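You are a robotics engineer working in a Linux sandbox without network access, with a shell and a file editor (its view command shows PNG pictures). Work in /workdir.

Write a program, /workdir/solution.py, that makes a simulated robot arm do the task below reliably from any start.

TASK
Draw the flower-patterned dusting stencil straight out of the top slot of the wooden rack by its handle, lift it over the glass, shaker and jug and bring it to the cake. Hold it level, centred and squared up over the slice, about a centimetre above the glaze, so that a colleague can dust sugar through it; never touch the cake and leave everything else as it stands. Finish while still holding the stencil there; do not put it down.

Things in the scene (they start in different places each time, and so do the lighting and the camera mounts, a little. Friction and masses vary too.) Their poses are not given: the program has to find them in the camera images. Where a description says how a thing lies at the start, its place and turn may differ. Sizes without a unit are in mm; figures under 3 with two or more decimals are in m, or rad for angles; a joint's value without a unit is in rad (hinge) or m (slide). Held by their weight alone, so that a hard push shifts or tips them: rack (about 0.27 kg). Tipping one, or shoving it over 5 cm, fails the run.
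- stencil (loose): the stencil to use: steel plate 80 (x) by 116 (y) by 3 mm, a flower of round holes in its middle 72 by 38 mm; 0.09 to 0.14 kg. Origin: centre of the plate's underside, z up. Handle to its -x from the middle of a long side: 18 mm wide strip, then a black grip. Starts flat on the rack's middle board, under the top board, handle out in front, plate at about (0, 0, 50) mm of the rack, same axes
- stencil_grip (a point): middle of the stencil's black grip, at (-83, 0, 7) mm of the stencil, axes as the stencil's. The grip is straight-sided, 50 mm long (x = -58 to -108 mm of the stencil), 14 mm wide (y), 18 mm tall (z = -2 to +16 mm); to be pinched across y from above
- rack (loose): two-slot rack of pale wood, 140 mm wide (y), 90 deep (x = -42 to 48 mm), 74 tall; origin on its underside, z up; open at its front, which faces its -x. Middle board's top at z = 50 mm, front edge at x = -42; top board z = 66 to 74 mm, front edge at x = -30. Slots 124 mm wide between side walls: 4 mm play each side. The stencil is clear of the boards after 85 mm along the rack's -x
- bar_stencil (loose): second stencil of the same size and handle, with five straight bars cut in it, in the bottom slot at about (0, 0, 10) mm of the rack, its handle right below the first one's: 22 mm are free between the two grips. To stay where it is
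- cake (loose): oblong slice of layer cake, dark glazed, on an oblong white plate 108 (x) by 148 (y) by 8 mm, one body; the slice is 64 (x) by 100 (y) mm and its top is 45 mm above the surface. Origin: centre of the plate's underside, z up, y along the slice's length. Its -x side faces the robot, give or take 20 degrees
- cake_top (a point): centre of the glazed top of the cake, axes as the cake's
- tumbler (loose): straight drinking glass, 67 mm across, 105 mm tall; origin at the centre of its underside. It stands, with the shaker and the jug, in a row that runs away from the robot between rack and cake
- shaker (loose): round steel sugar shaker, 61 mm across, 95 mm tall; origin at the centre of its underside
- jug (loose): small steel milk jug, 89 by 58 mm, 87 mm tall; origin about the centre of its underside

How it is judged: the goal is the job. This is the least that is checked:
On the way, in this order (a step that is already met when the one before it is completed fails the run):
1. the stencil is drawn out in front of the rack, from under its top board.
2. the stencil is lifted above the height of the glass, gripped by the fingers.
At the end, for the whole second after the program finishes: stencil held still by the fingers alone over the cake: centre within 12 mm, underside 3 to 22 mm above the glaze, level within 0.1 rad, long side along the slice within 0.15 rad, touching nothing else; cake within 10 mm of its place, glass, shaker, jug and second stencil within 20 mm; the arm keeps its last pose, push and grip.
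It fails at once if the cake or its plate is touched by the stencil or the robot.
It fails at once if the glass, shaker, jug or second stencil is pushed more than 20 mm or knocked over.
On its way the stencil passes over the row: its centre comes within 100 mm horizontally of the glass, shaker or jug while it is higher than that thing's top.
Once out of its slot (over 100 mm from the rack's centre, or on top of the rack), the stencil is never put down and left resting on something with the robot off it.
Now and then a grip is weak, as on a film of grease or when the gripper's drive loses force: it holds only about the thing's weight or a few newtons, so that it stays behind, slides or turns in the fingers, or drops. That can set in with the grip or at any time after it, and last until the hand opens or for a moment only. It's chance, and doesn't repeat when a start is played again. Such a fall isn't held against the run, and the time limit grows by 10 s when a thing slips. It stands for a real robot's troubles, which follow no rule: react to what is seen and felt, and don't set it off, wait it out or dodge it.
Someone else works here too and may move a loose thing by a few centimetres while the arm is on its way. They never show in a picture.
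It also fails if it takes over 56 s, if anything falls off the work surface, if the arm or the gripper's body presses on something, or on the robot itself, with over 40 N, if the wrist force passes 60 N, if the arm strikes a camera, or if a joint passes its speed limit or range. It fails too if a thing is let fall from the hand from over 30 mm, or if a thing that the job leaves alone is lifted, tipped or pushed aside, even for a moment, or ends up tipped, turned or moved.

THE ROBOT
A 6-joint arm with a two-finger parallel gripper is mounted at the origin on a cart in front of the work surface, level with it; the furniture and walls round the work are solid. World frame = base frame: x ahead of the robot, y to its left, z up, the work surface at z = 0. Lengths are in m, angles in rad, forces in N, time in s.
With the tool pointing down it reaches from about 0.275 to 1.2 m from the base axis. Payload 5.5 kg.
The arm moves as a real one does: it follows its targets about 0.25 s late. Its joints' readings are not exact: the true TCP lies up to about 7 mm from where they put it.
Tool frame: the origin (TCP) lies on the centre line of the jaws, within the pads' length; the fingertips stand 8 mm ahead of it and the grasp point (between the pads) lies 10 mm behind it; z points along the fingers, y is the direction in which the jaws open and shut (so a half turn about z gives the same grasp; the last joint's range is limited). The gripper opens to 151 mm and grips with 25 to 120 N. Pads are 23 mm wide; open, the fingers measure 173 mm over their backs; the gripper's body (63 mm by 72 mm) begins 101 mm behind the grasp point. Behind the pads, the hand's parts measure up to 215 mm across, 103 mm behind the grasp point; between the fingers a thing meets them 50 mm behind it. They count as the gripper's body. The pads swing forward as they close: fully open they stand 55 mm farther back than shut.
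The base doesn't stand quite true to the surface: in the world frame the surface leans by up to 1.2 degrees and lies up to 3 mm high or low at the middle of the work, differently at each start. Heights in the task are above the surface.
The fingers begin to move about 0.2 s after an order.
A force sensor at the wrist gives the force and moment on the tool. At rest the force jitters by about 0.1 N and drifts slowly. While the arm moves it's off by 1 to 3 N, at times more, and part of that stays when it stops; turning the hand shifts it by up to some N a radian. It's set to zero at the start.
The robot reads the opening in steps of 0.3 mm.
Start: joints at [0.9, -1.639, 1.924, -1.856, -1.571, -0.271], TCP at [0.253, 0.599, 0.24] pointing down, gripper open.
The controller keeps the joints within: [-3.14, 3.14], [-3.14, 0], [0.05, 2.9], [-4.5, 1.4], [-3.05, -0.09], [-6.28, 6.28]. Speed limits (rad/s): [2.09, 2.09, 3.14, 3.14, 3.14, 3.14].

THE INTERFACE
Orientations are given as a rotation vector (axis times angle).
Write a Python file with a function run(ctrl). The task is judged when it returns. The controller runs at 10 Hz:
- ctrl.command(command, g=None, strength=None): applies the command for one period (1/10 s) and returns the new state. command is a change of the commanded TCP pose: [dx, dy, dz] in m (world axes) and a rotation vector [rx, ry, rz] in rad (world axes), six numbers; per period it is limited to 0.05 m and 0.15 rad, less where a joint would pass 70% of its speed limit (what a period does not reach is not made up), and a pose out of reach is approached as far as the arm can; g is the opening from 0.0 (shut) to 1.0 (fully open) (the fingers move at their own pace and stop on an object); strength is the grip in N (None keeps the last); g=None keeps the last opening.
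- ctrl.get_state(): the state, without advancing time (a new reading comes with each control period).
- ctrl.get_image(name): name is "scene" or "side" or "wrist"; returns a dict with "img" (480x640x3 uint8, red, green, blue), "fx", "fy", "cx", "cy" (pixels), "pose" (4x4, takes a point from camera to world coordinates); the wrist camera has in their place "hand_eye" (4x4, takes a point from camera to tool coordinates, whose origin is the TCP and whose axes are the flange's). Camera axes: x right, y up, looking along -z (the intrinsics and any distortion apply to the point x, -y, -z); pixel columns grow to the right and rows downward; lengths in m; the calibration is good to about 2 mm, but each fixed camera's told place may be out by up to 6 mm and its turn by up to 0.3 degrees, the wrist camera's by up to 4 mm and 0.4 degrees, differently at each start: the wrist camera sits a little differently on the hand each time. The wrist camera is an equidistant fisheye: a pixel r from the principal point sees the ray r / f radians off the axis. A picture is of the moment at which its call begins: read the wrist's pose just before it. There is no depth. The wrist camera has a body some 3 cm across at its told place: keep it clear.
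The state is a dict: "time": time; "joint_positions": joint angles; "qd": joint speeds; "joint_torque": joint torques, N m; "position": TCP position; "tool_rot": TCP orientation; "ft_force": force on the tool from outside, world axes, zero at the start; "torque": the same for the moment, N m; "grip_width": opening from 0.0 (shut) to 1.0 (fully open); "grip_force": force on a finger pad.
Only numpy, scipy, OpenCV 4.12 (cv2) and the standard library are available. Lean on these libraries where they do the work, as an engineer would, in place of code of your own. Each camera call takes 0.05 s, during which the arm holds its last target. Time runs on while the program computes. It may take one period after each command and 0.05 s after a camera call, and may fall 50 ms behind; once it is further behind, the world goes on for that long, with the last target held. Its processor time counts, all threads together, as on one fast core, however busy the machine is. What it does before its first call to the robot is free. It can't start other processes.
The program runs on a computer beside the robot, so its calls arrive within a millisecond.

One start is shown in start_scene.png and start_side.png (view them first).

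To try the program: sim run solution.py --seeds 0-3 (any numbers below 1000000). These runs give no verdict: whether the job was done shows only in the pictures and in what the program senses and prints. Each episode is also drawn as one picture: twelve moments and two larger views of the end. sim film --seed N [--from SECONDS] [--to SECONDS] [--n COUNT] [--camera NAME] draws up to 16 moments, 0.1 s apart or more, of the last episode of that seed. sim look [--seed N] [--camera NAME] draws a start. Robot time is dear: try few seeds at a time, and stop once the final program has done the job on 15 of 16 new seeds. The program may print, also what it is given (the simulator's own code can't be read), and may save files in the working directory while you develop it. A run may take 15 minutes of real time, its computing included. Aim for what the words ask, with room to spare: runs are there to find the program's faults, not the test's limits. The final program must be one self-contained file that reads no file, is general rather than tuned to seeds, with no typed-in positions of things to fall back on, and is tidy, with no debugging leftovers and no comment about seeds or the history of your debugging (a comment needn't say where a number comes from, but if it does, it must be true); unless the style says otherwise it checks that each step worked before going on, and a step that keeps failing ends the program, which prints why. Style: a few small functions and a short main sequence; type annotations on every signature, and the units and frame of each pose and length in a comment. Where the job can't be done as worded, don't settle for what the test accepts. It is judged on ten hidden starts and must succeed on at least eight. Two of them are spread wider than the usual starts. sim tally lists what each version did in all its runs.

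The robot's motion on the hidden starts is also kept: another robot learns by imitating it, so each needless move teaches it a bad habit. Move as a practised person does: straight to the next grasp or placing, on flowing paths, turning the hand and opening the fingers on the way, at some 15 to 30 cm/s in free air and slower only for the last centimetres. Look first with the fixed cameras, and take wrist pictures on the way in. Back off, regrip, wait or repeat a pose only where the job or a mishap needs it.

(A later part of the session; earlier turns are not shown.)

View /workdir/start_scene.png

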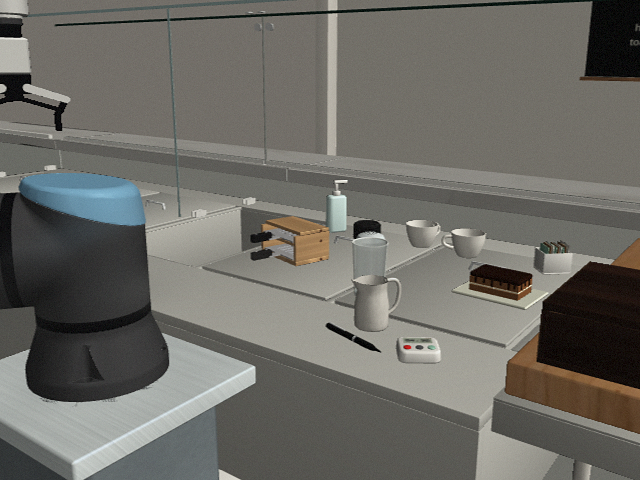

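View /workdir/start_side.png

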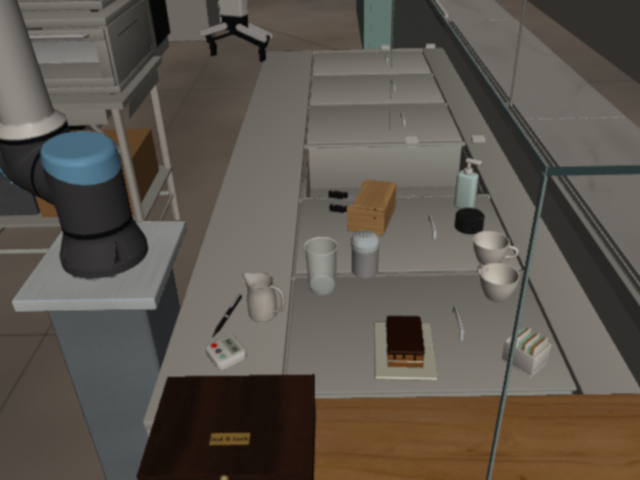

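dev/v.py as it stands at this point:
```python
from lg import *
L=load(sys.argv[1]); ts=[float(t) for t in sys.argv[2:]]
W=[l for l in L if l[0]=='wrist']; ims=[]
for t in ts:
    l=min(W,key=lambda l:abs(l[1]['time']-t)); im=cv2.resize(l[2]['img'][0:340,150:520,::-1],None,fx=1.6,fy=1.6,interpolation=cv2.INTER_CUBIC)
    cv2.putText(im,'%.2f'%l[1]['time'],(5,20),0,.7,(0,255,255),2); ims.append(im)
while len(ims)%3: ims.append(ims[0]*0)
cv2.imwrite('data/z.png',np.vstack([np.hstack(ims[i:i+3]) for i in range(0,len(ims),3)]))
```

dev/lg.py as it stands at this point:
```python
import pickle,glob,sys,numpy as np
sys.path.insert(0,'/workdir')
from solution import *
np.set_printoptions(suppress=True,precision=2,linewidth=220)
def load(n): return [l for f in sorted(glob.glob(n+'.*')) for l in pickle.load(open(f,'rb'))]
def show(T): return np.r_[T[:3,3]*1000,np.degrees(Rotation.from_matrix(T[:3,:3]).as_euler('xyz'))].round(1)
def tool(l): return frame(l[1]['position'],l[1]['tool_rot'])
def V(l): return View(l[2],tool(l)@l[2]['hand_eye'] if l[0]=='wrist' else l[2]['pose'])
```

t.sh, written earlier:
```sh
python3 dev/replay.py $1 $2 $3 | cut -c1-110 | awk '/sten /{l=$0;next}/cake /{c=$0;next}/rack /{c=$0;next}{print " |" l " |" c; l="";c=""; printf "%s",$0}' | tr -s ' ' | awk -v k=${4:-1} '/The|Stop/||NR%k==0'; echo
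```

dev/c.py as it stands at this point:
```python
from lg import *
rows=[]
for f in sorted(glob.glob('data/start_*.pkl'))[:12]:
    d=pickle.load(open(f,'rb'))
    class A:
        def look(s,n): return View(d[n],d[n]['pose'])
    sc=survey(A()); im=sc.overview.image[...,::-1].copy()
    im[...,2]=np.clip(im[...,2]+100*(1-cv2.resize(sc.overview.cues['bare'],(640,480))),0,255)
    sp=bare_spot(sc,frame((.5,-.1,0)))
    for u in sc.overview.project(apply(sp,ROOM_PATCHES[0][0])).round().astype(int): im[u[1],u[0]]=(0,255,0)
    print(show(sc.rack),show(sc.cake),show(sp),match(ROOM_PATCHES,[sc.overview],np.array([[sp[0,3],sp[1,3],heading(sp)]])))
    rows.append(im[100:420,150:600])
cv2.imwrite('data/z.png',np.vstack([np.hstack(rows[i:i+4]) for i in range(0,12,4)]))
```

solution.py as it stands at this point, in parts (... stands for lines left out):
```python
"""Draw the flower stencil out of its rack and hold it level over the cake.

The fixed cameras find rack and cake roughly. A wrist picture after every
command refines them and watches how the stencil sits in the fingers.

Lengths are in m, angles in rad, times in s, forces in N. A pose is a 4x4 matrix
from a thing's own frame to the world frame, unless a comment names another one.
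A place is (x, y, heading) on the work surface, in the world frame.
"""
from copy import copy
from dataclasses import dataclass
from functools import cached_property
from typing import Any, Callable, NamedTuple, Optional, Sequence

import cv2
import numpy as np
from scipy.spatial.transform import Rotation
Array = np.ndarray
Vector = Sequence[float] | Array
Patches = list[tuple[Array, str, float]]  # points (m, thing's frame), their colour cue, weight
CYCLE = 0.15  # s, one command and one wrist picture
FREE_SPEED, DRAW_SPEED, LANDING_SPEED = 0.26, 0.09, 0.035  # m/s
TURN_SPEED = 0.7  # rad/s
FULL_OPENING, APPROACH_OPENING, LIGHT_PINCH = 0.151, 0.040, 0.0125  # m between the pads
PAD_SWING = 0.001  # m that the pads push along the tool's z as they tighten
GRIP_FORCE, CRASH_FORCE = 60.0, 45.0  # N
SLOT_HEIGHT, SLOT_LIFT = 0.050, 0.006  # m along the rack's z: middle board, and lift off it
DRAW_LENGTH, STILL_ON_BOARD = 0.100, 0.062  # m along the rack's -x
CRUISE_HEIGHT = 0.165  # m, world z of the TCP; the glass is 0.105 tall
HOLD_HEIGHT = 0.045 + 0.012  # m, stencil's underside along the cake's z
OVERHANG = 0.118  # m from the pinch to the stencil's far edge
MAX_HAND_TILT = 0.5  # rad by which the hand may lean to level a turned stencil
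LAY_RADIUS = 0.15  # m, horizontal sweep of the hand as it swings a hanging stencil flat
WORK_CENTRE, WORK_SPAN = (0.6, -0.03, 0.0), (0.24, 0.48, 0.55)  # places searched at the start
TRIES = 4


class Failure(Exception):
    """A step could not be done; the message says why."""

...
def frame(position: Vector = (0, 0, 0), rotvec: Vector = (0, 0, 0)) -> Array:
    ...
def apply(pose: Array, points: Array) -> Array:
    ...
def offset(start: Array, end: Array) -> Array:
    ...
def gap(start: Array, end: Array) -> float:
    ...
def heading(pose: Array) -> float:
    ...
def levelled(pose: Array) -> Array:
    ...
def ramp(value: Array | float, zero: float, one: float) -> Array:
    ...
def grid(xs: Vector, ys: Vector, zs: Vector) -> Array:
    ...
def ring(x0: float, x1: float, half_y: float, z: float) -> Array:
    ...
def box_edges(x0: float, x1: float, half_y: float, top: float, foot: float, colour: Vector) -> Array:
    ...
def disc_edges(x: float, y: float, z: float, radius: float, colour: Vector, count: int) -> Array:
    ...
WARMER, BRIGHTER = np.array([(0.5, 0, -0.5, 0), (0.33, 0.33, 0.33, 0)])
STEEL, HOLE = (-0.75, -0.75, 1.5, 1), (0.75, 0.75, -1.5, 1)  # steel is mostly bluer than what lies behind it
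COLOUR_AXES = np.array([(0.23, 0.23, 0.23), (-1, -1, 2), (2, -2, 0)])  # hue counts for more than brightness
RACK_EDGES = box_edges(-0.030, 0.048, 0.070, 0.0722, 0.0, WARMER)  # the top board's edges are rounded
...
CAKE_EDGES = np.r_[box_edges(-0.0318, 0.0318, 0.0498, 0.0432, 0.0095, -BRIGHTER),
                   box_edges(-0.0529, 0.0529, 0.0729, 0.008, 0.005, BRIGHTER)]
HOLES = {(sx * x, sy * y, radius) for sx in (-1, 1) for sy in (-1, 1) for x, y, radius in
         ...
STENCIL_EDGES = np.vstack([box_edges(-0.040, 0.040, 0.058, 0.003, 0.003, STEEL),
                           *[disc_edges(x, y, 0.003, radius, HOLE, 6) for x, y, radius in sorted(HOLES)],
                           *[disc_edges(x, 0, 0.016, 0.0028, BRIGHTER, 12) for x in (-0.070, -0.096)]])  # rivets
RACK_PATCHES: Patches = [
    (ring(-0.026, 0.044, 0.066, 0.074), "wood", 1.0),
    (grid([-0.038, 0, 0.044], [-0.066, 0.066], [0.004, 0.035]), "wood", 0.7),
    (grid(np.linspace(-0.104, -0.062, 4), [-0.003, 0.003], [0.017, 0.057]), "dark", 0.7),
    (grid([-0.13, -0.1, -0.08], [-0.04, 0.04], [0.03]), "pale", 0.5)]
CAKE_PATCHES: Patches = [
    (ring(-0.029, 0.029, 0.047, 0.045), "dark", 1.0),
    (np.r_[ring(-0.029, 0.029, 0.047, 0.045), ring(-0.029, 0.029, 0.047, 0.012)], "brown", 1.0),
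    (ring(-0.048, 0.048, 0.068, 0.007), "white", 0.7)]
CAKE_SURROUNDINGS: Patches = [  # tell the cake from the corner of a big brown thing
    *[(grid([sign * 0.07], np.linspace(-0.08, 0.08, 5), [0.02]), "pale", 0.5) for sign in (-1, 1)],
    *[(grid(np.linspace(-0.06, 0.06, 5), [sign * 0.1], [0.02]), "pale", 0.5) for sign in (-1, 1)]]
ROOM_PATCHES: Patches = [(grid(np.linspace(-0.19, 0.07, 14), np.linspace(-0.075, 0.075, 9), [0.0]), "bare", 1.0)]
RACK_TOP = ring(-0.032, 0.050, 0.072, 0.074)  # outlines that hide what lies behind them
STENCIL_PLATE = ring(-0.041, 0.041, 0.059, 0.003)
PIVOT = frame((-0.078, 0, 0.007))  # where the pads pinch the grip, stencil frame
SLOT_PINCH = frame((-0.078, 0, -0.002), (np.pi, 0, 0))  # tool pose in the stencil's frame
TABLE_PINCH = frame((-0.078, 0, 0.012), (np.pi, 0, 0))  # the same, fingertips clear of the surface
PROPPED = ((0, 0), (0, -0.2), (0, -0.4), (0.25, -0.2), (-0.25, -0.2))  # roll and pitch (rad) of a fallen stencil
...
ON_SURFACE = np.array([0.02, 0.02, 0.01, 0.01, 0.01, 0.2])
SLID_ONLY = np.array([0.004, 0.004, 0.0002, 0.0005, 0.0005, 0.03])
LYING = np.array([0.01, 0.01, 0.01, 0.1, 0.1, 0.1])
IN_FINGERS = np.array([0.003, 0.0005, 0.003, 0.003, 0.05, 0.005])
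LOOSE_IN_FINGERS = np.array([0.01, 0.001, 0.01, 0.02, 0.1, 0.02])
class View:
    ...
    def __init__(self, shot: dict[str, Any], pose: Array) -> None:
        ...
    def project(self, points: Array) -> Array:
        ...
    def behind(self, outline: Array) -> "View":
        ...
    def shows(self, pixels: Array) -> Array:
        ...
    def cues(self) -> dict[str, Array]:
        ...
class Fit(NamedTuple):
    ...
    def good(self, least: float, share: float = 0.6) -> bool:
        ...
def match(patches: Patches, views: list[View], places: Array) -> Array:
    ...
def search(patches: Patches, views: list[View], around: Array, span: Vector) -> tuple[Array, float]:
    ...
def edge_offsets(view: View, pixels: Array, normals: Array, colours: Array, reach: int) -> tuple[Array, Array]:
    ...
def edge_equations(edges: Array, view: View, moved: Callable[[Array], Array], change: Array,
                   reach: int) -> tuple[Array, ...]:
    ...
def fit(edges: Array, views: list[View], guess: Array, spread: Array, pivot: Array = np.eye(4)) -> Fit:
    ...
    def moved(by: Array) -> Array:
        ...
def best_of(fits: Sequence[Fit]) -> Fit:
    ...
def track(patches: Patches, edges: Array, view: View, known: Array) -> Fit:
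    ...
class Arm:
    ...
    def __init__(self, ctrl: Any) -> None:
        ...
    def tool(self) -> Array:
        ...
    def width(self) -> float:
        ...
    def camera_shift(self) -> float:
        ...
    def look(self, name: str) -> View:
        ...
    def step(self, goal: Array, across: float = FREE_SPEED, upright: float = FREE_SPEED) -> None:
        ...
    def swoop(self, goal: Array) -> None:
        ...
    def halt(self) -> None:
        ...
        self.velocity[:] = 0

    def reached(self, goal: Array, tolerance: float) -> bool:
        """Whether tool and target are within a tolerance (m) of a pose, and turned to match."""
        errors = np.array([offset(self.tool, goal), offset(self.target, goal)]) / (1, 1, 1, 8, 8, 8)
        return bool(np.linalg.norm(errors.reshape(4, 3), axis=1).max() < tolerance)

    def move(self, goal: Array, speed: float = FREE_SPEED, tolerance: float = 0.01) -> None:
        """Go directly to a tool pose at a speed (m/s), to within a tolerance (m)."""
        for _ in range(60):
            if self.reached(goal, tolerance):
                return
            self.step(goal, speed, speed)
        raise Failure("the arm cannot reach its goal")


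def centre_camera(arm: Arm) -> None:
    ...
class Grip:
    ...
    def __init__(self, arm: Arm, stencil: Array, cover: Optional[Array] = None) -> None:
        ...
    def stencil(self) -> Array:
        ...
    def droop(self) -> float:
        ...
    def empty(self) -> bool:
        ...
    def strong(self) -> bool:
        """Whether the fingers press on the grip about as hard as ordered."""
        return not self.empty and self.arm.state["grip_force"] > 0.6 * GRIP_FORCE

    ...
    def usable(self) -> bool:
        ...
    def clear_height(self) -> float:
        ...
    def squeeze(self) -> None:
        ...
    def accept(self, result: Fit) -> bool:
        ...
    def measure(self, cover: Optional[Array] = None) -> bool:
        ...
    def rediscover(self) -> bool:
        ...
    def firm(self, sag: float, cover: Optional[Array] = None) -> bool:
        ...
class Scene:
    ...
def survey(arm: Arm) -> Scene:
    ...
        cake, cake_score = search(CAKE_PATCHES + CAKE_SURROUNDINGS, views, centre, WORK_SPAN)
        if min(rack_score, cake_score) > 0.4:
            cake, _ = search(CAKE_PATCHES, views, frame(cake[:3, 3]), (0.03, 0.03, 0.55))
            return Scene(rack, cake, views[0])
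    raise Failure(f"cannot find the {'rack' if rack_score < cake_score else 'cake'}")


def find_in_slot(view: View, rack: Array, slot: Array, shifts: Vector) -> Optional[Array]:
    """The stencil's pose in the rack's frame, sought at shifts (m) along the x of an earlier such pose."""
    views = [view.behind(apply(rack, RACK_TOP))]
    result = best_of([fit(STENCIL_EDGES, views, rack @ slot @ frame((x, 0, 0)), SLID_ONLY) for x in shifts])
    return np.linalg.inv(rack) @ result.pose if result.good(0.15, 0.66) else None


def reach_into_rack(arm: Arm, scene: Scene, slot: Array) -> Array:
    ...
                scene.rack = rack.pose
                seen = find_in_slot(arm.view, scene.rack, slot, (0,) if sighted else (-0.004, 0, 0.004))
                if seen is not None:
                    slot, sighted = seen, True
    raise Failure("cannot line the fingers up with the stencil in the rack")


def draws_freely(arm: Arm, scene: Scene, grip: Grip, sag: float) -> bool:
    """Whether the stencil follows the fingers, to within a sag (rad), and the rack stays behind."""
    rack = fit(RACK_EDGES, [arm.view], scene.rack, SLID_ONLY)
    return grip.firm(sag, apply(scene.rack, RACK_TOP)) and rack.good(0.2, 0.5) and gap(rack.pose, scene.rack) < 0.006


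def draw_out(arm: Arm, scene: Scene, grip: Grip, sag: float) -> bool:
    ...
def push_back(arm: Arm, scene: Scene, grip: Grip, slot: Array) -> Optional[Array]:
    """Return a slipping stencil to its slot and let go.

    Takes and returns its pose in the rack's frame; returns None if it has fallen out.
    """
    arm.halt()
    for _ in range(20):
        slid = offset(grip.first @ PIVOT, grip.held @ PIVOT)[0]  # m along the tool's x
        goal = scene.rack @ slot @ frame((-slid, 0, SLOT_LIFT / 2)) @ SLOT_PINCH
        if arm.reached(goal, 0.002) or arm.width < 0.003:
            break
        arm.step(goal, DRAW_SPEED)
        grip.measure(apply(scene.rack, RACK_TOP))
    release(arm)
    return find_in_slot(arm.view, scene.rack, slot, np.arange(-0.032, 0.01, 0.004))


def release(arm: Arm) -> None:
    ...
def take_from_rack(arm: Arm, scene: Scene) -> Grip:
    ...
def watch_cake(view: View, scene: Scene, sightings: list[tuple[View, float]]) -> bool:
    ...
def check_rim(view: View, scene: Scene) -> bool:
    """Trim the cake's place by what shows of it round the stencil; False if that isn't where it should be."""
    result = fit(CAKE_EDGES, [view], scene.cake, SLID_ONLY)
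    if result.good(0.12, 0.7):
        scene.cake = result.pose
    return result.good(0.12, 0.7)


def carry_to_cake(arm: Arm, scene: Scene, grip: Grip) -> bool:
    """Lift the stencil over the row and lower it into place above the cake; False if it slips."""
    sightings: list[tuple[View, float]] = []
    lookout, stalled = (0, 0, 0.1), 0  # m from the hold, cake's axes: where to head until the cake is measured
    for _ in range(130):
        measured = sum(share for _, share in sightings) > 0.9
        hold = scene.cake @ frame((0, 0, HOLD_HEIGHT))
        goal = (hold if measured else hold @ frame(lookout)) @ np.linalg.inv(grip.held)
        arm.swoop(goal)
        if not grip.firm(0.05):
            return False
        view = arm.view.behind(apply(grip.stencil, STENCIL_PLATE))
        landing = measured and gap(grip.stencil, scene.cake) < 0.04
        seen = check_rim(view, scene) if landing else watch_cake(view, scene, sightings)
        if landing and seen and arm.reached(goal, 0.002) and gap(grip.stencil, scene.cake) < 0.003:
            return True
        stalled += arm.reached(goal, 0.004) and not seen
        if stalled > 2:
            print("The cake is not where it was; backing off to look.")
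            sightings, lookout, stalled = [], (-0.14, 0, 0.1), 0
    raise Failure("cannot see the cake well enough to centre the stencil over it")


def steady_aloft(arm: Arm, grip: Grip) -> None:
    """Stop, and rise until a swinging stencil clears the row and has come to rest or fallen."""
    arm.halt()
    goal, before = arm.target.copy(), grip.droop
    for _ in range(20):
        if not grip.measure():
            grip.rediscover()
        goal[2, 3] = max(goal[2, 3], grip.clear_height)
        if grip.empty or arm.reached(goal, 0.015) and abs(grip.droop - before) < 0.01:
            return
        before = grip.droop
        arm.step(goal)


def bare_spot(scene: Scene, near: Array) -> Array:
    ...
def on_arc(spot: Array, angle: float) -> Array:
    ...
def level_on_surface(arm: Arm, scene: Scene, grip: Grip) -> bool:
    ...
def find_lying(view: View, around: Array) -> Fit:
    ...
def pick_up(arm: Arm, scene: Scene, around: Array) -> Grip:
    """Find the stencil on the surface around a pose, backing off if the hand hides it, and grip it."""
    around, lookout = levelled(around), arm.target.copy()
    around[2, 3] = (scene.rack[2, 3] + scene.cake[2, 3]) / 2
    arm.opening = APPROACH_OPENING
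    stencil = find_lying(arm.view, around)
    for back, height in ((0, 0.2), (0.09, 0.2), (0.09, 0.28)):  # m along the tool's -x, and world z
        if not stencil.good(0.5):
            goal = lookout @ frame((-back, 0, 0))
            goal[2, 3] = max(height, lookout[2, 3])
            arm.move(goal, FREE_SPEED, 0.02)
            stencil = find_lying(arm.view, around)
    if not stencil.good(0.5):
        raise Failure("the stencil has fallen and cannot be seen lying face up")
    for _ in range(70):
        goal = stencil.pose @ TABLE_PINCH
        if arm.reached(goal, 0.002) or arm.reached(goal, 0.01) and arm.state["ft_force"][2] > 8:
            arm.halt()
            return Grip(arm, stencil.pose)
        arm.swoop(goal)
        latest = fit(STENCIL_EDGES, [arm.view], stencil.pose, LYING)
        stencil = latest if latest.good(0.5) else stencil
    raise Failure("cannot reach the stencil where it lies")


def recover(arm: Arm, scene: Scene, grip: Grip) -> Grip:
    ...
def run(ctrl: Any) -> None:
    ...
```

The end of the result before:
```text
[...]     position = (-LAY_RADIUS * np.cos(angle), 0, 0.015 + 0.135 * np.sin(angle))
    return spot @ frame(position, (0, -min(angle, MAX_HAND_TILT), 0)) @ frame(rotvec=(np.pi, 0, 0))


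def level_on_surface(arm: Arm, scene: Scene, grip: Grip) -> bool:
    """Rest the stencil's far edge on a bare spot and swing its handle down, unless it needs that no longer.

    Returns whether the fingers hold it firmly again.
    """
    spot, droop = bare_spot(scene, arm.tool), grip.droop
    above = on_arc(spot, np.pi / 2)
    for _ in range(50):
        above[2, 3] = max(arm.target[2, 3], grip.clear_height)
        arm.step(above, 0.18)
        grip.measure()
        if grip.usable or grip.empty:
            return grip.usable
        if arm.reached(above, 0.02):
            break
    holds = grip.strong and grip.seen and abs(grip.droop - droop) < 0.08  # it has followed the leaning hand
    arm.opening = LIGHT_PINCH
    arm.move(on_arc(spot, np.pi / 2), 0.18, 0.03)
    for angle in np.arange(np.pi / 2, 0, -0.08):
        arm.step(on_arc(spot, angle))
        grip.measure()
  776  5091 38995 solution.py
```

```bash
cd /workdir; sh dev/t.sh data/r23878_3063 15.4 21 1; python3 dev/v.py data/r23878_3063 17.2 17.7 18 18.3 19.5 21
```

View /workdir/data/z.png

```text
 | |
15.53 [344.2 109.7 22.3 -0.1 -1. -91.7] 12.6 24 [-1.13 -1.33 1.59] | |
15.68 [344.4 109.8 22.1 -0. -0.4 -91.7] 12.6 24 [-0.17 -1.16 1.5 ] | |
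15.83 [344.5 109.8 22. 0. -0.1 -91.7] 10.1 62 [-0.39 -0.7 2.36] | sten [341.2 17.3 9.7 0.5 6.1 -91.7] 1.0 0.96 |
The stencil has turned in the fingers; leaning the hand to keep it level. | |
16.03 [344.4 109.8 23.1 0. -0. -91.7] 10.1 62 [ 0.41 -1.43 0.24] | sten [341.2 17.4 10.1 0.5 6.3 -91.6] 1.0 0.96 | cake [ 635. -301.7 0. 0. 0. 6.9] 0.0 0.0
16.18 [344.2 110. 31.2 -0. -0. -91.7] 10.1 61 [-0.15 -1.32 -2.73] | sten [341. 17.9 16.7 0.4 7.4 -91.6] 1.0 0.96 | cake [ 635. -301.7 0. 0. 0. 6.9] 0.0 0.0
16.33 [344.8 109.9 50.9 -0. -0. -91.7] 10.1 61 [ 0.28 -0.98 -2.31] | sten [341.7 17.8 36.5 0.4 7.3 -91.6] 1.0 0.96 | cake [ 635. -301.7 0. 0. 0. 6.9] 0.0 0.0
16.48 [345.4 109.8 77.1 -0. -0. -91.7] 10.1 61 [ 0.47 -0.73 -2.59] | sten [342.3 17.7 62.7 0.5 7.3 -91.6] 1.0 0.97 | cake [ 635. -301.7 0. 0. 0. 6.9] 0.0 0.0
16.63 [345.6 109.5 103.4 0. -0. -91.6] 10.1 61 [ 0.04 0. -1.57] | sten [342.6 17.4 89. 0.5 7.4 -91.5] 1.0 0.97 | cake [ 635. -301.7 0. 0. 0. 6.9] 0.0 0.0
16.78 [346.8 106.6 125.3 0.1 -0.1 -90.4] 10.1 61 [-0.94 0.27 -1.03] | sten [345.8 14.4 111. 0.5 7.3 -90.3] 1.0 0.97 | cake [ 635. -301.7 0. 0. 0. 6.9] 0.0 0.0
16.93 [351.3 96.7 141.9 0.3 -0.3 -87.3] 10.1 61 [ 0.31 -0.71 -1.71] | sten [355.2 4.6 127.9 0.7 7.2 -87.2] 1.0 0.96 | cake [ 635. -301.7 0. 0. 0. 6.9] 0.0 0.0
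17.08 [360.5 77.7 153.8 0.5 -0.6 -82.6] 10.1 61 [-0.64 -0.48 0.98] | sten [372. -13.9 140.2 1. 6.7 -82.5] 1.0 0.96 | cake [ 635. -301.7 0. 0. 0. 6.9] 0.0 0.0
17.23 [374. 50. 160.5 0.8 -0.9 -77.1] 10.1 61 [ 0.19 -0.68 -1.34] | sten [394.4 -40.1 147.6 1.2 6.3 -76.9] 1.0 0.97 | cake [ 635. -301.7 0. 0. 0. 6.9] 0.0 0.0
17.38 [389.6 17.5 163.5 1.1 -1.4 -71.3] 10.1 61 [-0.59 -0.94 -2.73] | sten [419.1 -70.1 151.2 1.5 6. -71.1] 1.0 0.96 | cake [ 635. -301.7 0. 0. 0. 6.9] 0.0 0.0
17.53 [405.9 -16.8 164.6 1.2 -1.8 -65.3] 10.1 61 [ 0.38 1.27 -4.28] | sten [ 444.4 -101. 153.2 1.6 5.6 -65.1] 1.0 0.97 | cake [ 635. -301.7 0. 0. 0. 6.9] 0.0 0.0
17.68 [422.2 -51.8 165.1 1.4 -2.3 -59.4] 10.1 61 [-2.02 1.17 -1.26] | sten [ 469.4 -131.5 154.4 1.8 5.1 -59.1] 1.0 0.95 | cake [ 635. -301.7 0. 0. 0. 6.9] 0.0 0.0
17.83 [438.7 -87. 165.3 1.5 -2.8 -53.4] 10.1 61 [ 0.44 0.62 -0.87] | sten [ 493.9 -161.5 155.5 1.9 4.7 -53.1] 1.0 0.94 | cake [ 641.7 -298.9 0.3 0. 0. 8.9] 0.04 0.04
17.98 [ 455.1 -122.3 165.5 1.5 -3.3 -47.4] 10.1 61 [-2.36 1.4 -1.11] | sten [ 517.9 -190.7 156.4 1.9 4.2 -47.1] 1.0 0.93 | cake [ 639.5 -296.5 10.1 0. 0. 9.5] 0.23 0.23
18.13 [ 471.1 -156.9 165.7 1.5 -3.8 -41.4] 10.1 61 [-1.92 -0.57 -2.24] | sten [ 540.7 -218.4 157.4 1.9 3.7 -41.1] 1.0 0.95 | cake [ 639.3 -297. 8.3 0.1 0.2 9.1] 0.24 0.22
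18.28 [ 486.6 -189.1 167.4 1.5 -4.3 -35.4] 10.1 61 [ 1.13 -0.83 -1.24] | sten [ 562.3 -243.1 160. 1.9 2.9 -35.2] 1.0 0.93 | cake [ 640.4 -298.2 1.6 0.1 0.2 8.7] 0.24 0.24
18.43 [ 500.9 -218.1 168.4 1.4 -4.8 -29.4] 10.1 61 [-1.04 -0.09 -0.16] | sten [ 581.9 -263.9 162. 1.8 2.3 -29.1] 1.0 0.96 | cake [ 640.6 -298.6 0.5 0.2 -0. 8.7] 0.26 0.25
18.58 [ 513.7 -243.4 167.3 1.2 -5.2 -23.4] 10.1 61 [-0.56 0.46 -0.89] | sten [ 599. -280.5 161.5 1.6 2.2 -23.1] 1.0 0.9 | cake [ 640.6 -298.7 0.1 0.3 -0.1 8.7] 0.25 0.24
18.73 [ 524.5 -265. 166. 1. -5.7 -17.4] 10.1 61 [ 0.18 -0.37 -0.79] | sten [ 613.3 -293. 160.8 1.5 2.1 -17.2] 1.0 0.96 | cake [ 640.1 -298.6 0.1 0.3 -0.1 8.7] 0.06 0.06
18.88 [ 533.6 -282.8 164.4 0.8 -6.1 -11.5] 10.1 61 [ 0.93 0.56 -0.04] | sten [ 624.8 -301.7 160. 1.3 1.7 -11.4] 1.0 0.92 | cake [ 638. -298. 0.1 0.3 -0.1 9. ] 0.06 0.06
19.03 [ 540.6 -296.8 155.7 0.6 -6.6 -6.2] 10.1 61 [-0.12 -0.42 0.01] | sten [ 633.2 -307. 152. 1.1 1.2 -6. ] 1.0 0.93 | cake [ 637.9 -298.2 0.1 0.3 -0.1 9. ] 0.11 0.09
19.18 [ 545.1 -305.8 139.5 0.4 -7. -1.5] 10.1 61 [-1.07 -0.81 0.19] | sten [ 638.2 -308.6 136.5 0.9 0.8 -1.4] 1.0 0.93 | cake [ 637.8 -298.4 0.1 0.3 -0.1 9.1] 0.16 0.13
19.33 [ 547.1 -310.2 120.1 0.2 -7.3 2.3] 10.1 61 [-0.42 -1.36 -2.38] | sten [ 640.3 -306.8 117.6 0.7 0.5 2.4] 1.0 0.92 | cake [ 637.9 -298.7 0.1 0.3 -0.1 9.1] 0.2 0.17
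19.48 [ 546.8 -311.9 100.7 0.1 -7.6 5.4] 10.1 61 [-0.52 -0.58 -1.38] | sten [ 639.7 -303.6 98.6 0.5 0.3 5.5] 1.0 0.94 | cake [ 637.8 -298.9 0.1 0.3 -0.1 9.1] 0.2 0.16
19.63 [ 546.2 -312.7 84.5 -0. -7.7 7.4] 10.1 61 [-0.43 0.77 -1.25] | sten [ 638.7 -301.2 82.6 0.4 0.1 7.5] 1.0 0.93 | cake [ 638. -299.2 0.1 0.3 -0.1 9.1] 0.21 0.17
19.78 [ 545.7 -313. 72. -0.1 -7.9 8.4] 10.1 61 [ 0.21 -0.29 -1.83] | sten [ 638.1 -299.9 70.2 0.4 -0.2 8.5] 1.0 0.93 | cake [ 638. -299.3 0.1 0.3 -0.1 9. ] 0.2 0.16
19.93 [ 545.6 -313.2 64.2 -0.1 -7.9 8.8] 10.1 61 [ 0.09 -0.33 -1.49] | sten [ 637.8 -299.4 62.4 0.3 -0.3 8.9] 1.0 0.93 | cake [ 638. -299. 0.1 0.3 -0.1 9.1] 0.32 0.27
20.08 [ 545.6 -313.4 60.8 -0.1 -7.8 8.9] 10.1 61 [ 0.25 0.18 -1.7 ] | sten [ 637.8 -299.4 58.8 0.3 -0.3 9. ] 1.0 0.94 | cake [ 638. -299. 0.1 0.3 -0.1 9.1] 0.32 0.28
Holding the stencil over the cake.
```

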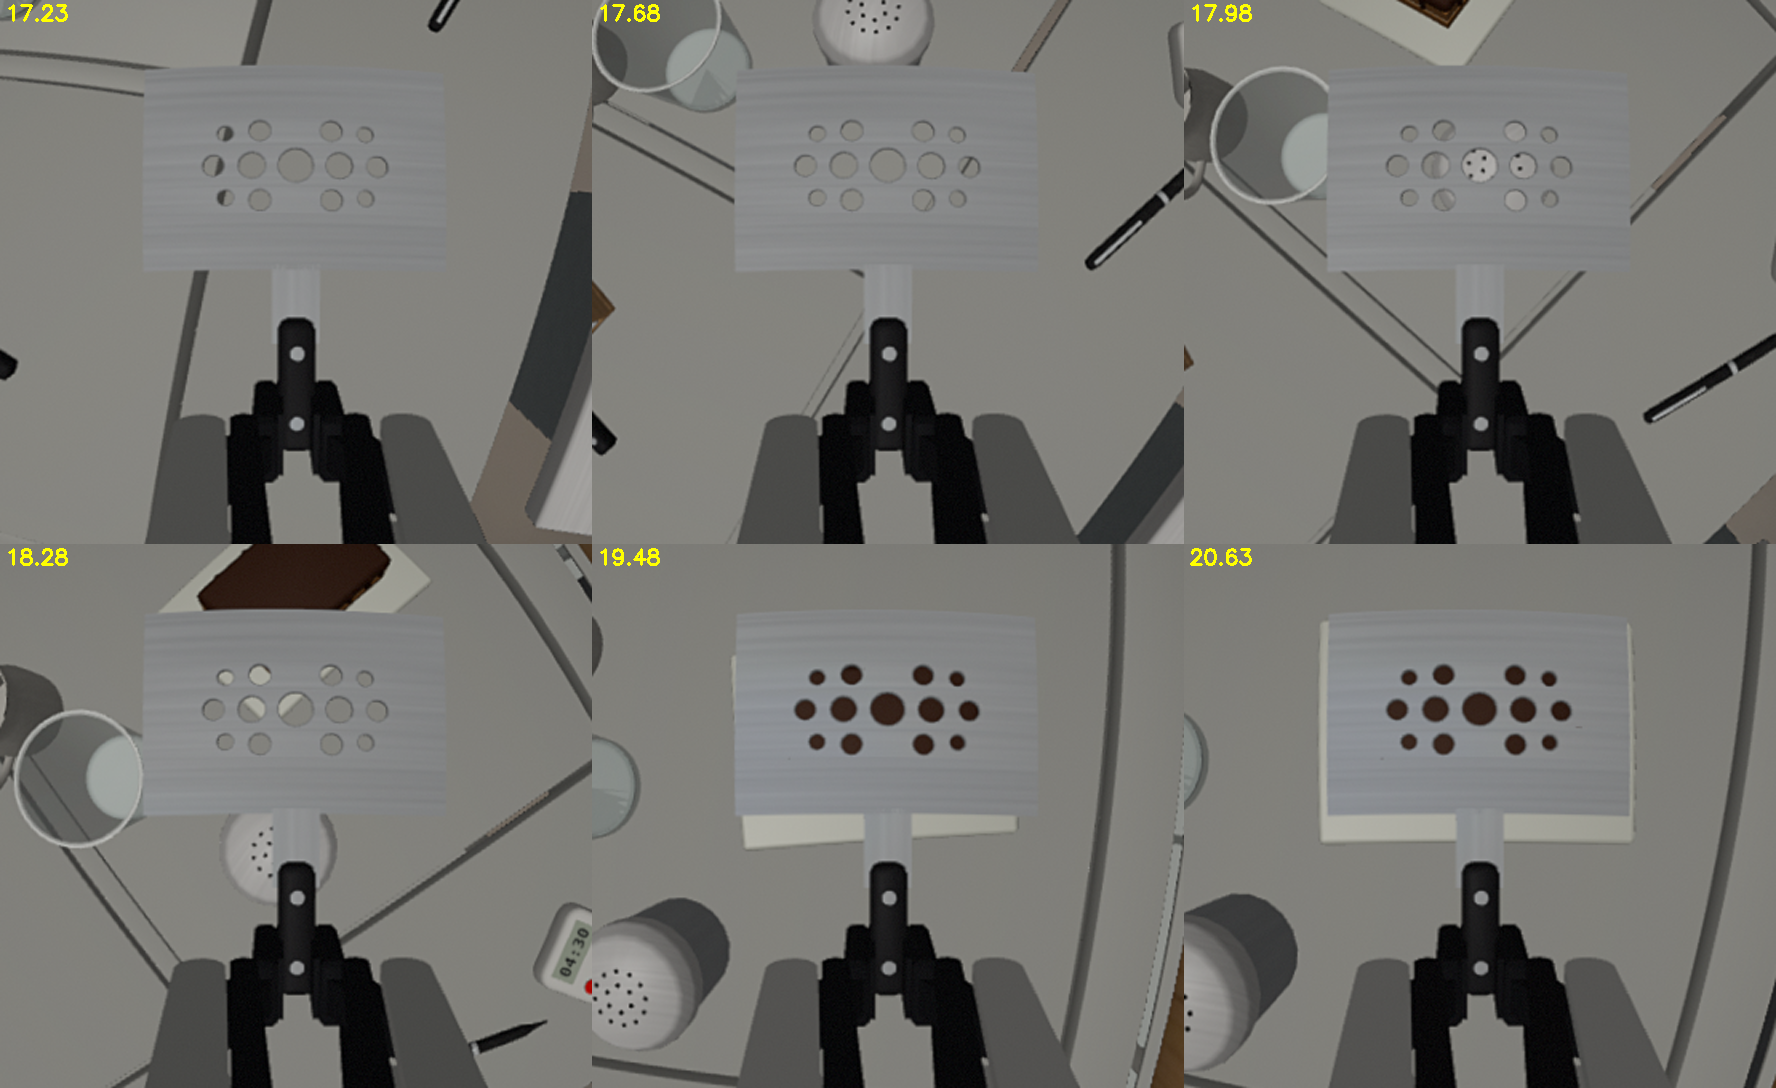

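```bash
cd /workdir; python3 - <<'E'
s=open('solution.py').read()
def rep(a,b):
    global s
    assert s.count(a)==1,(s.count(a),a); s=s.replace(a,b)
def between(x,y,new):
    global s
    a=s.index(x); b=s.index(y); s=s[:a]+new+s[b:]
between("def find_in_slot(","def draws_freely(",'''def find_in_slot(view: View, rack: Array, slot: Array) -> Optional[Array]:
    """The stencil's pose in the rack's frame: at an earlier such pose, or farther in or out. None if unseen."""
    views = [view.behind(apply(rack, RACK_TOP))]
    result = fit(STENCIL_EDGES, views, rack @ slot, SLID_ONLY)
    if not result.good(0.15, 0.8):
        result = best_of([fit(STENCIL_EDGES, views, rack @ slot @ frame((x, 0, 0)), SLID_ONLY)
                          for x in np.arange(-0.028, 0.01, 0.004)])
    return np.linalg.inv(rack) @ result.pose if result.good(0.15, 0.66) else None


def reach_into_rack(arm: Arm, scene: Scene, slot: Array) -> Array:
    """Bring the open fingers round the upper grip. Takes and returns the stencil's pose in the rack's frame."""
    unseen = 0 if arm.tool[2, 3] < CRUISE_HEIGHT else 3  # pictures since the stencil was last seen
    for _ in range(90):
        goal = scene.rack @ slot @ SLOT_PINCH
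        arm.swoop(goal if unseen < 3 else frame((0, 0, 0.06)) @ goal)
        unseen += 1
        if arm.tool[2, 3] > 0.12 and abs(arm.width - APPROACH_OPENING) < 0.001:
            centre_camera(arm)
        if gap(arm.tool, goal) > 0.2:
            continue
        rack = track(RACK_PATCHES, RACK_EDGES, arm.view, scene.rack)
        if rack.good(0.65):
            scene.rack = rack.pose
            seen = find_in_slot(arm.view, scene.rack, slot)
            if seen is not None:
                slot, unseen = seen, 0
                if arm.reached(scene.rack @ slot @ SLOT_PINCH, 0.0012):
                    return slot
    raise Failure("cannot line the fingers up with the stencil in the rack")


''')
rep("find_in_slot(arm.view, scene.rack, slot, np.arange(-0.032, 0.01, 0.004))","find_in_slot(arm.view, scene.rack, slot)")
between("def carry_to_cake(","def steady_aloft",'''def lookout(scene: Scene) -> Array:
    """Stencil pose on the way from the rack, high and short of the cake, from which the cake is in view."""
    way_back = apply(scene.rack, np.array([-DRAW_LENGTH, 0, 0]))[:2] - scene.cake[:2, 3]
    return frame((*(0.14 * way_back / np.linalg.norm(way_back)), CRUISE_HEIGHT - 0.005)) @ scene.cake


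def carry_to_cake(arm: Arm, scene: Scene, grip: Grip) -> bool:
    """Lift the stencil over the row and lower it into place above the cake; False if it slips."""
    sightings: list[tuple[View, float]] = []
    stalled = 0  # pictures taken at the goal without seeing the cake
    for _ in range(130):
        measured = sum(share ** 2 for _, share in sightings) > 0.45  # one full view, or several part views
        goal = (scene.cake @ frame((0, 0, HOLD_HEIGHT)) if measured else lookout(scene)) @ np.linalg.inv(grip.held)
        arm.swoop(goal)
        if not grip.firm(0.05):
            return False
        view = arm.view.behind(apply(grip.stencil, STENCIL_PLATE))
        landing = measured and gap(grip.stencil, scene.cake) < 0.04
        seen = check_rim(view, scene) if landing else watch_cake(view, scene, sightings)
        if landing and seen and arm.reached(goal, 0.002) and gap(grip.stencil, scene.cake) < 0.003:
            return True
        stalled += arm.reached(goal, 0.004) and not seen
        if landing and stalled > 2:
            print("The cake is not where it was; backing off to look.")
            sightings, stalled = [], 0
    raise Failure("cannot see the cake well enough to centre the stencil over it")


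''')
rep("0.6 * GRIP_FORCE","0.7 * GRIP_FORCE")
rep("(0.6, -0.03, 0.0), (0.24, 0.48, 0.55)  # places searched at the start","(0.6, -0.02, 0.0), (0.24, 0.43, 0.55)  # middle (m) and half range (m, m, rad) of the first search")
rep("WORK_CENTRE, WORK_SPAN = (0.6, -0.02, 0.0), (0.24, 0.43, 0.55)  # middle (m) and half range (m, m, rad) of the first search",
"WORK_CENTRE = (0.6, -0.02, 0.0)  # m, world frame: middle of the area searched at the start\nWORK_SPAN = (0.24, 0.43, 0.55)  # m, m and rad to either side of it")
rep("def move(self, goal: Array, speed: float = FREE_SPEED, tolerance: float = 0.01)","def move(self, goal: Array, speed: float, tolerance: float)")
rep('''around, lookout = levelled(around), arm.target.copy()''','''around, start = levelled(around), arm.target.copy()''')
rep('''            goal = lookout @ frame((-back, 0, 0))
            goal[2, 3] = max(height, lookout[2, 3])''','''            goal = start @ frame((-back, 0, 0))
            goal[2, 3] = max(height, start[2, 3])''')
rep('''A place is (x, y, heading) on the work surface, in the world frame.
''','''A place is (x, y, heading) on the work surface, in the world frame. A cover is an
outline, in world points, that hides part of the stencil from the wrist camera.
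''')
open('solution.py','w').write(s)
E
awk 'length>120' solution.py; sed -n '/^def level_on/,$p' solution.py
rm data/o_*.txt; for m in moved:11 hang:0; do sim run dev/e_${m%:*}.py --seeds ${m#*:} > data/o_${m%:*}.txt & done; wait; cat data/o_*.txt | grep -v -e drawn -e printed -e '1 run'; python3 dev/sum.py data/o_*.txt
cat > dev/c.py <<'E'
from lg import *
for f in sorted(glob.glob('data/start_*.pkl')):
    d=pickle.load(open(f,'rb'))
    vs=[View(d[n],d[n]['pose']) for n in ('side','scene')]
    P=grid(np.arange(.36,.85,.015),np.arange(-.47,.43,.015),np.arange(-.54,.55,.18)); o=[]
    for m in (RACK_PATCHES,CAKE_PATCHES+CAKE_SURROUNDINGS):
        T,s=search(m,vs,frame(WORK_CENTRE),WORK_SPAN); o+=[round(s,2),round(float(match(m,vs,P[np.linalg.norm(P[:,:2]-T[:2,3],axis=1)>.1]).max()),2)]
    print(o,end=' ')
E
python3 dev/c.py
```

```text
def level_on_surface(arm: Arm, scene: Scene, grip: Grip) -> bool:
    """Rest the stencil's far edge on a bare spot and swing its handle down, unless it needs that no longer.

    Returns whether the fingers hold it firmly again.
    """
    spot, droop = bare_spot(scene, arm.tool), grip.droop
    above = on_arc(spot, np.pi / 2)
    for _ in range(50):
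        above[2, 3] = max(arm.target[2, 3], grip.clear_height)
        arm.step(above, 0.18)
        grip.measure()
        if grip.usable or grip.empty:
            return grip.usable
        if arm.reached(above, 0.02):
            break
    holds = grip.strong and grip.seen and abs(grip.droop - droop) < 0.08  # it has followed the leaning hand
    arm.opening = LIGHT_PINCH
    arm.move(on_arc(spot, np.pi / 2), 0.18, 0.03)
    for angle in np.arange(np.pi / 2, 0, -0.08):
        arm.step(on_arc(spot, angle))
        grip.measure()
    arm.move(on_arc(spot, 0), LANDING_SPEED, 0.003)
    if holds:
        grip.squeeze()
    return holds and (grip.measure() or grip.rediscover()) and grip.usable


def find_lying(view: View, around: Array) -> Fit:
    """Look for the stencil lying, flat or propped up, on the surface around a pose, by its black grip."""
    axis = np.arange(-0.3, 0.3, 0.002)  # m; one pixel of the map to 2 mm
    pixels = view.project(apply(around, grid(axis, axis, [0.014]))).reshape(len(axis), -1, 2).astype(np.float32)
    dark = cv2.remap(view.cues["dark"], pixels / 2 - 0.25, None, cv2.INTER_LINEAR) > 0.5
    guesses = [around]
    for outline in cv2.findContours(dark.astype(np.uint8), cv2.RETR_EXTERNAL, cv2.CHAIN_APPROX_NONE)[0]:
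        centre, sides, degrees = cv2.minAreaRect(outline)
        if 17 < max(sides) < 33 and 4 < min(sides) < 14:
            turn = np.radians(degrees + 90 * (sides[1] > sides[0]))
            middle = around @ frame((*(axis[0] + 0.002 * np.array(centre)), 0.002))
            guesses += [middle @ frame(rotvec=(0, 0, turn + flip)) @ frame((0, 0, 0.06 * abs(roll)), (roll, pitch, 0))
                        @ frame((0.083, 0, 0)) for flip in (0, np.pi) for roll, pitch in PROPPED]
    rough = best_of([fit(STENCIL_EDGES, [view], guess, LYING) for guess in guesses])
    return fit(STENCIL_EDGES, [view], rough.pose, LYING)


def pick_up(arm: Arm, scene: Scene, around: Array) -> Grip:
    """Find the stencil on the surface around a pose, backing off if the hand hides it, and grip it."""
    around, start = levelled(around), arm.target.copy()
    around[2, 3] = (scene.rack[2, 3] + scene.cake[2, 3]) / 2
    arm.opening = APPROACH_OPENING
    stencil = find_lying(arm.view, around)
    for back, height in ((0, 0.2), (0.09, 0.2), (0.09, 0.28)):  # m along the tool's -x, and world z
        if not stencil.good(0.5):
            goal = start @ frame((-back, 0, 0))
            goal[2, 3] = max(height, start[2, 3])
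            arm.move(goal, FREE_SPEED, 0.02)
            stencil = find_lying(arm.view, around)
    if not stencil.good(0.5):
        raise Failure("the stencil has fallen and cannot be seen lying face up")
    for _ in range(70):
        goal = stencil.pose @ TABLE_PINCH
        if arm.reached(goal, 0.002) or arm.reached(goal, 0.01) and arm.state["ft_force"][2] > 8:
            arm.halt()
            return Grip(arm, stencil.pose)
        arm.swoop(goal)
        latest = fit(STENCIL_EDGES, [arm.view], stencil.pose, LYING)
        stencil = latest if latest.good(0.5) else stencil
    raise Failure("cannot reach the stencil where it lies")


def recover(arm: Arm, scene: Scene, grip: Grip) -> Grip:
    """Get a firm, nearly level hold again after a slip outside the rack."""
    grip.slips += 1
    steady_aloft(arm, grip)
    if grip.usable or not grip.empty and level_on_surface(arm, scene, grip):
        print("The stencil has turned in the fingers; leaning the hand to keep it level.")
        grip.first = grip.held
        return grip
    print("The stencil has slipped from the grip; picking it up again.")
    release(arm)
    return pick_up(arm, scene, arm.tool @ np.linalg.inv(TABLE_PINCH))


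def run(ctrl: Any) -> None:
    """Do the job, or print why it could not be done."""
    cv2.setNumThreads(1)
    arm = Arm(ctrl)
    try:
        scene = survey(arm)
        grip = take_from_rack(arm, scene)
        for _ in range(TRIES):
            if carry_to_cake(arm, scene, grip):
                print("Holding the stencil over the cake.")
                return
            grip = recover(arm, scene, grip)
        raise Failure("the stencil keeps slipping on its way to the cake")
    except Failure as failure:
        print(f"Stopped: {failure}.")
seed 0: ran (22.67 s, 0.32 s of it while the program computed)
  peaks (forces smoothed over 0.04 s; joint_speed as a share of its limit): {'wrist_N': 4.42, 'joint_speed': 0.37}
    /workdir/data/r24060_3226
    emulated loosening at 6.82 [0.483 0.137 0.098]
    The stencil has turned in the fingers; leaning the hand to keep it level.
    Holding the stencil over the cake.
    end t 20.82
seed 11: ran (19.93 s, 0.13 s of it while the program computed)
  peaks (forces smoothed over 0.04 s; joint_speed as a share of its limit): {'wrist_N': 4.23, 'joint_speed': 0.29}
    /workdir/data/r24060_3227
    The stencil slips in the rack; gripping it again.
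    belief shifted
    The cake is not where it was; backing off to look.
    Holding the stencil over the cake.
    end t 18.08
r24060_3226 wrist rim: [-0.4 -0.5 11.2  0.7 -0.5  0.1] 0.29/0.32 | scene gap 8.4 (0.73 0.86) minF 0.0
r24060_3227 wrist rim: [-2.1  0.7 10.7 -0.4 -2.2 -0.1] 0.31/0.31 | scene gap 10.7 (0.57 0.52) minF 0.0
[0.75, 0.3, 0.64, 0.43] [0.74, 0.41, 0.58, 0.48] [0.78, 0.39, 0.67, 0.45] [0.71, 0.29, 0.63, 0.4] [0.59, 0.3, 0.6, 0.39] [0.64, 0.32, 0.76, 0.44] [0.73, 0.37, 0.61, 0.44] [0.64, 0.3, 0.64, 0.44] [0.66, 0.39, 0.68, 0.44] [0.62, 0.29, 0.68, 0.41] [0.6, 0.35, 0.71, 0.44] [0.75, 0.44, 0.63, 0.39] [0.6, 0.38, 0.65, 0.38] [0.57, 0.29, 0.69, 0.38]
```

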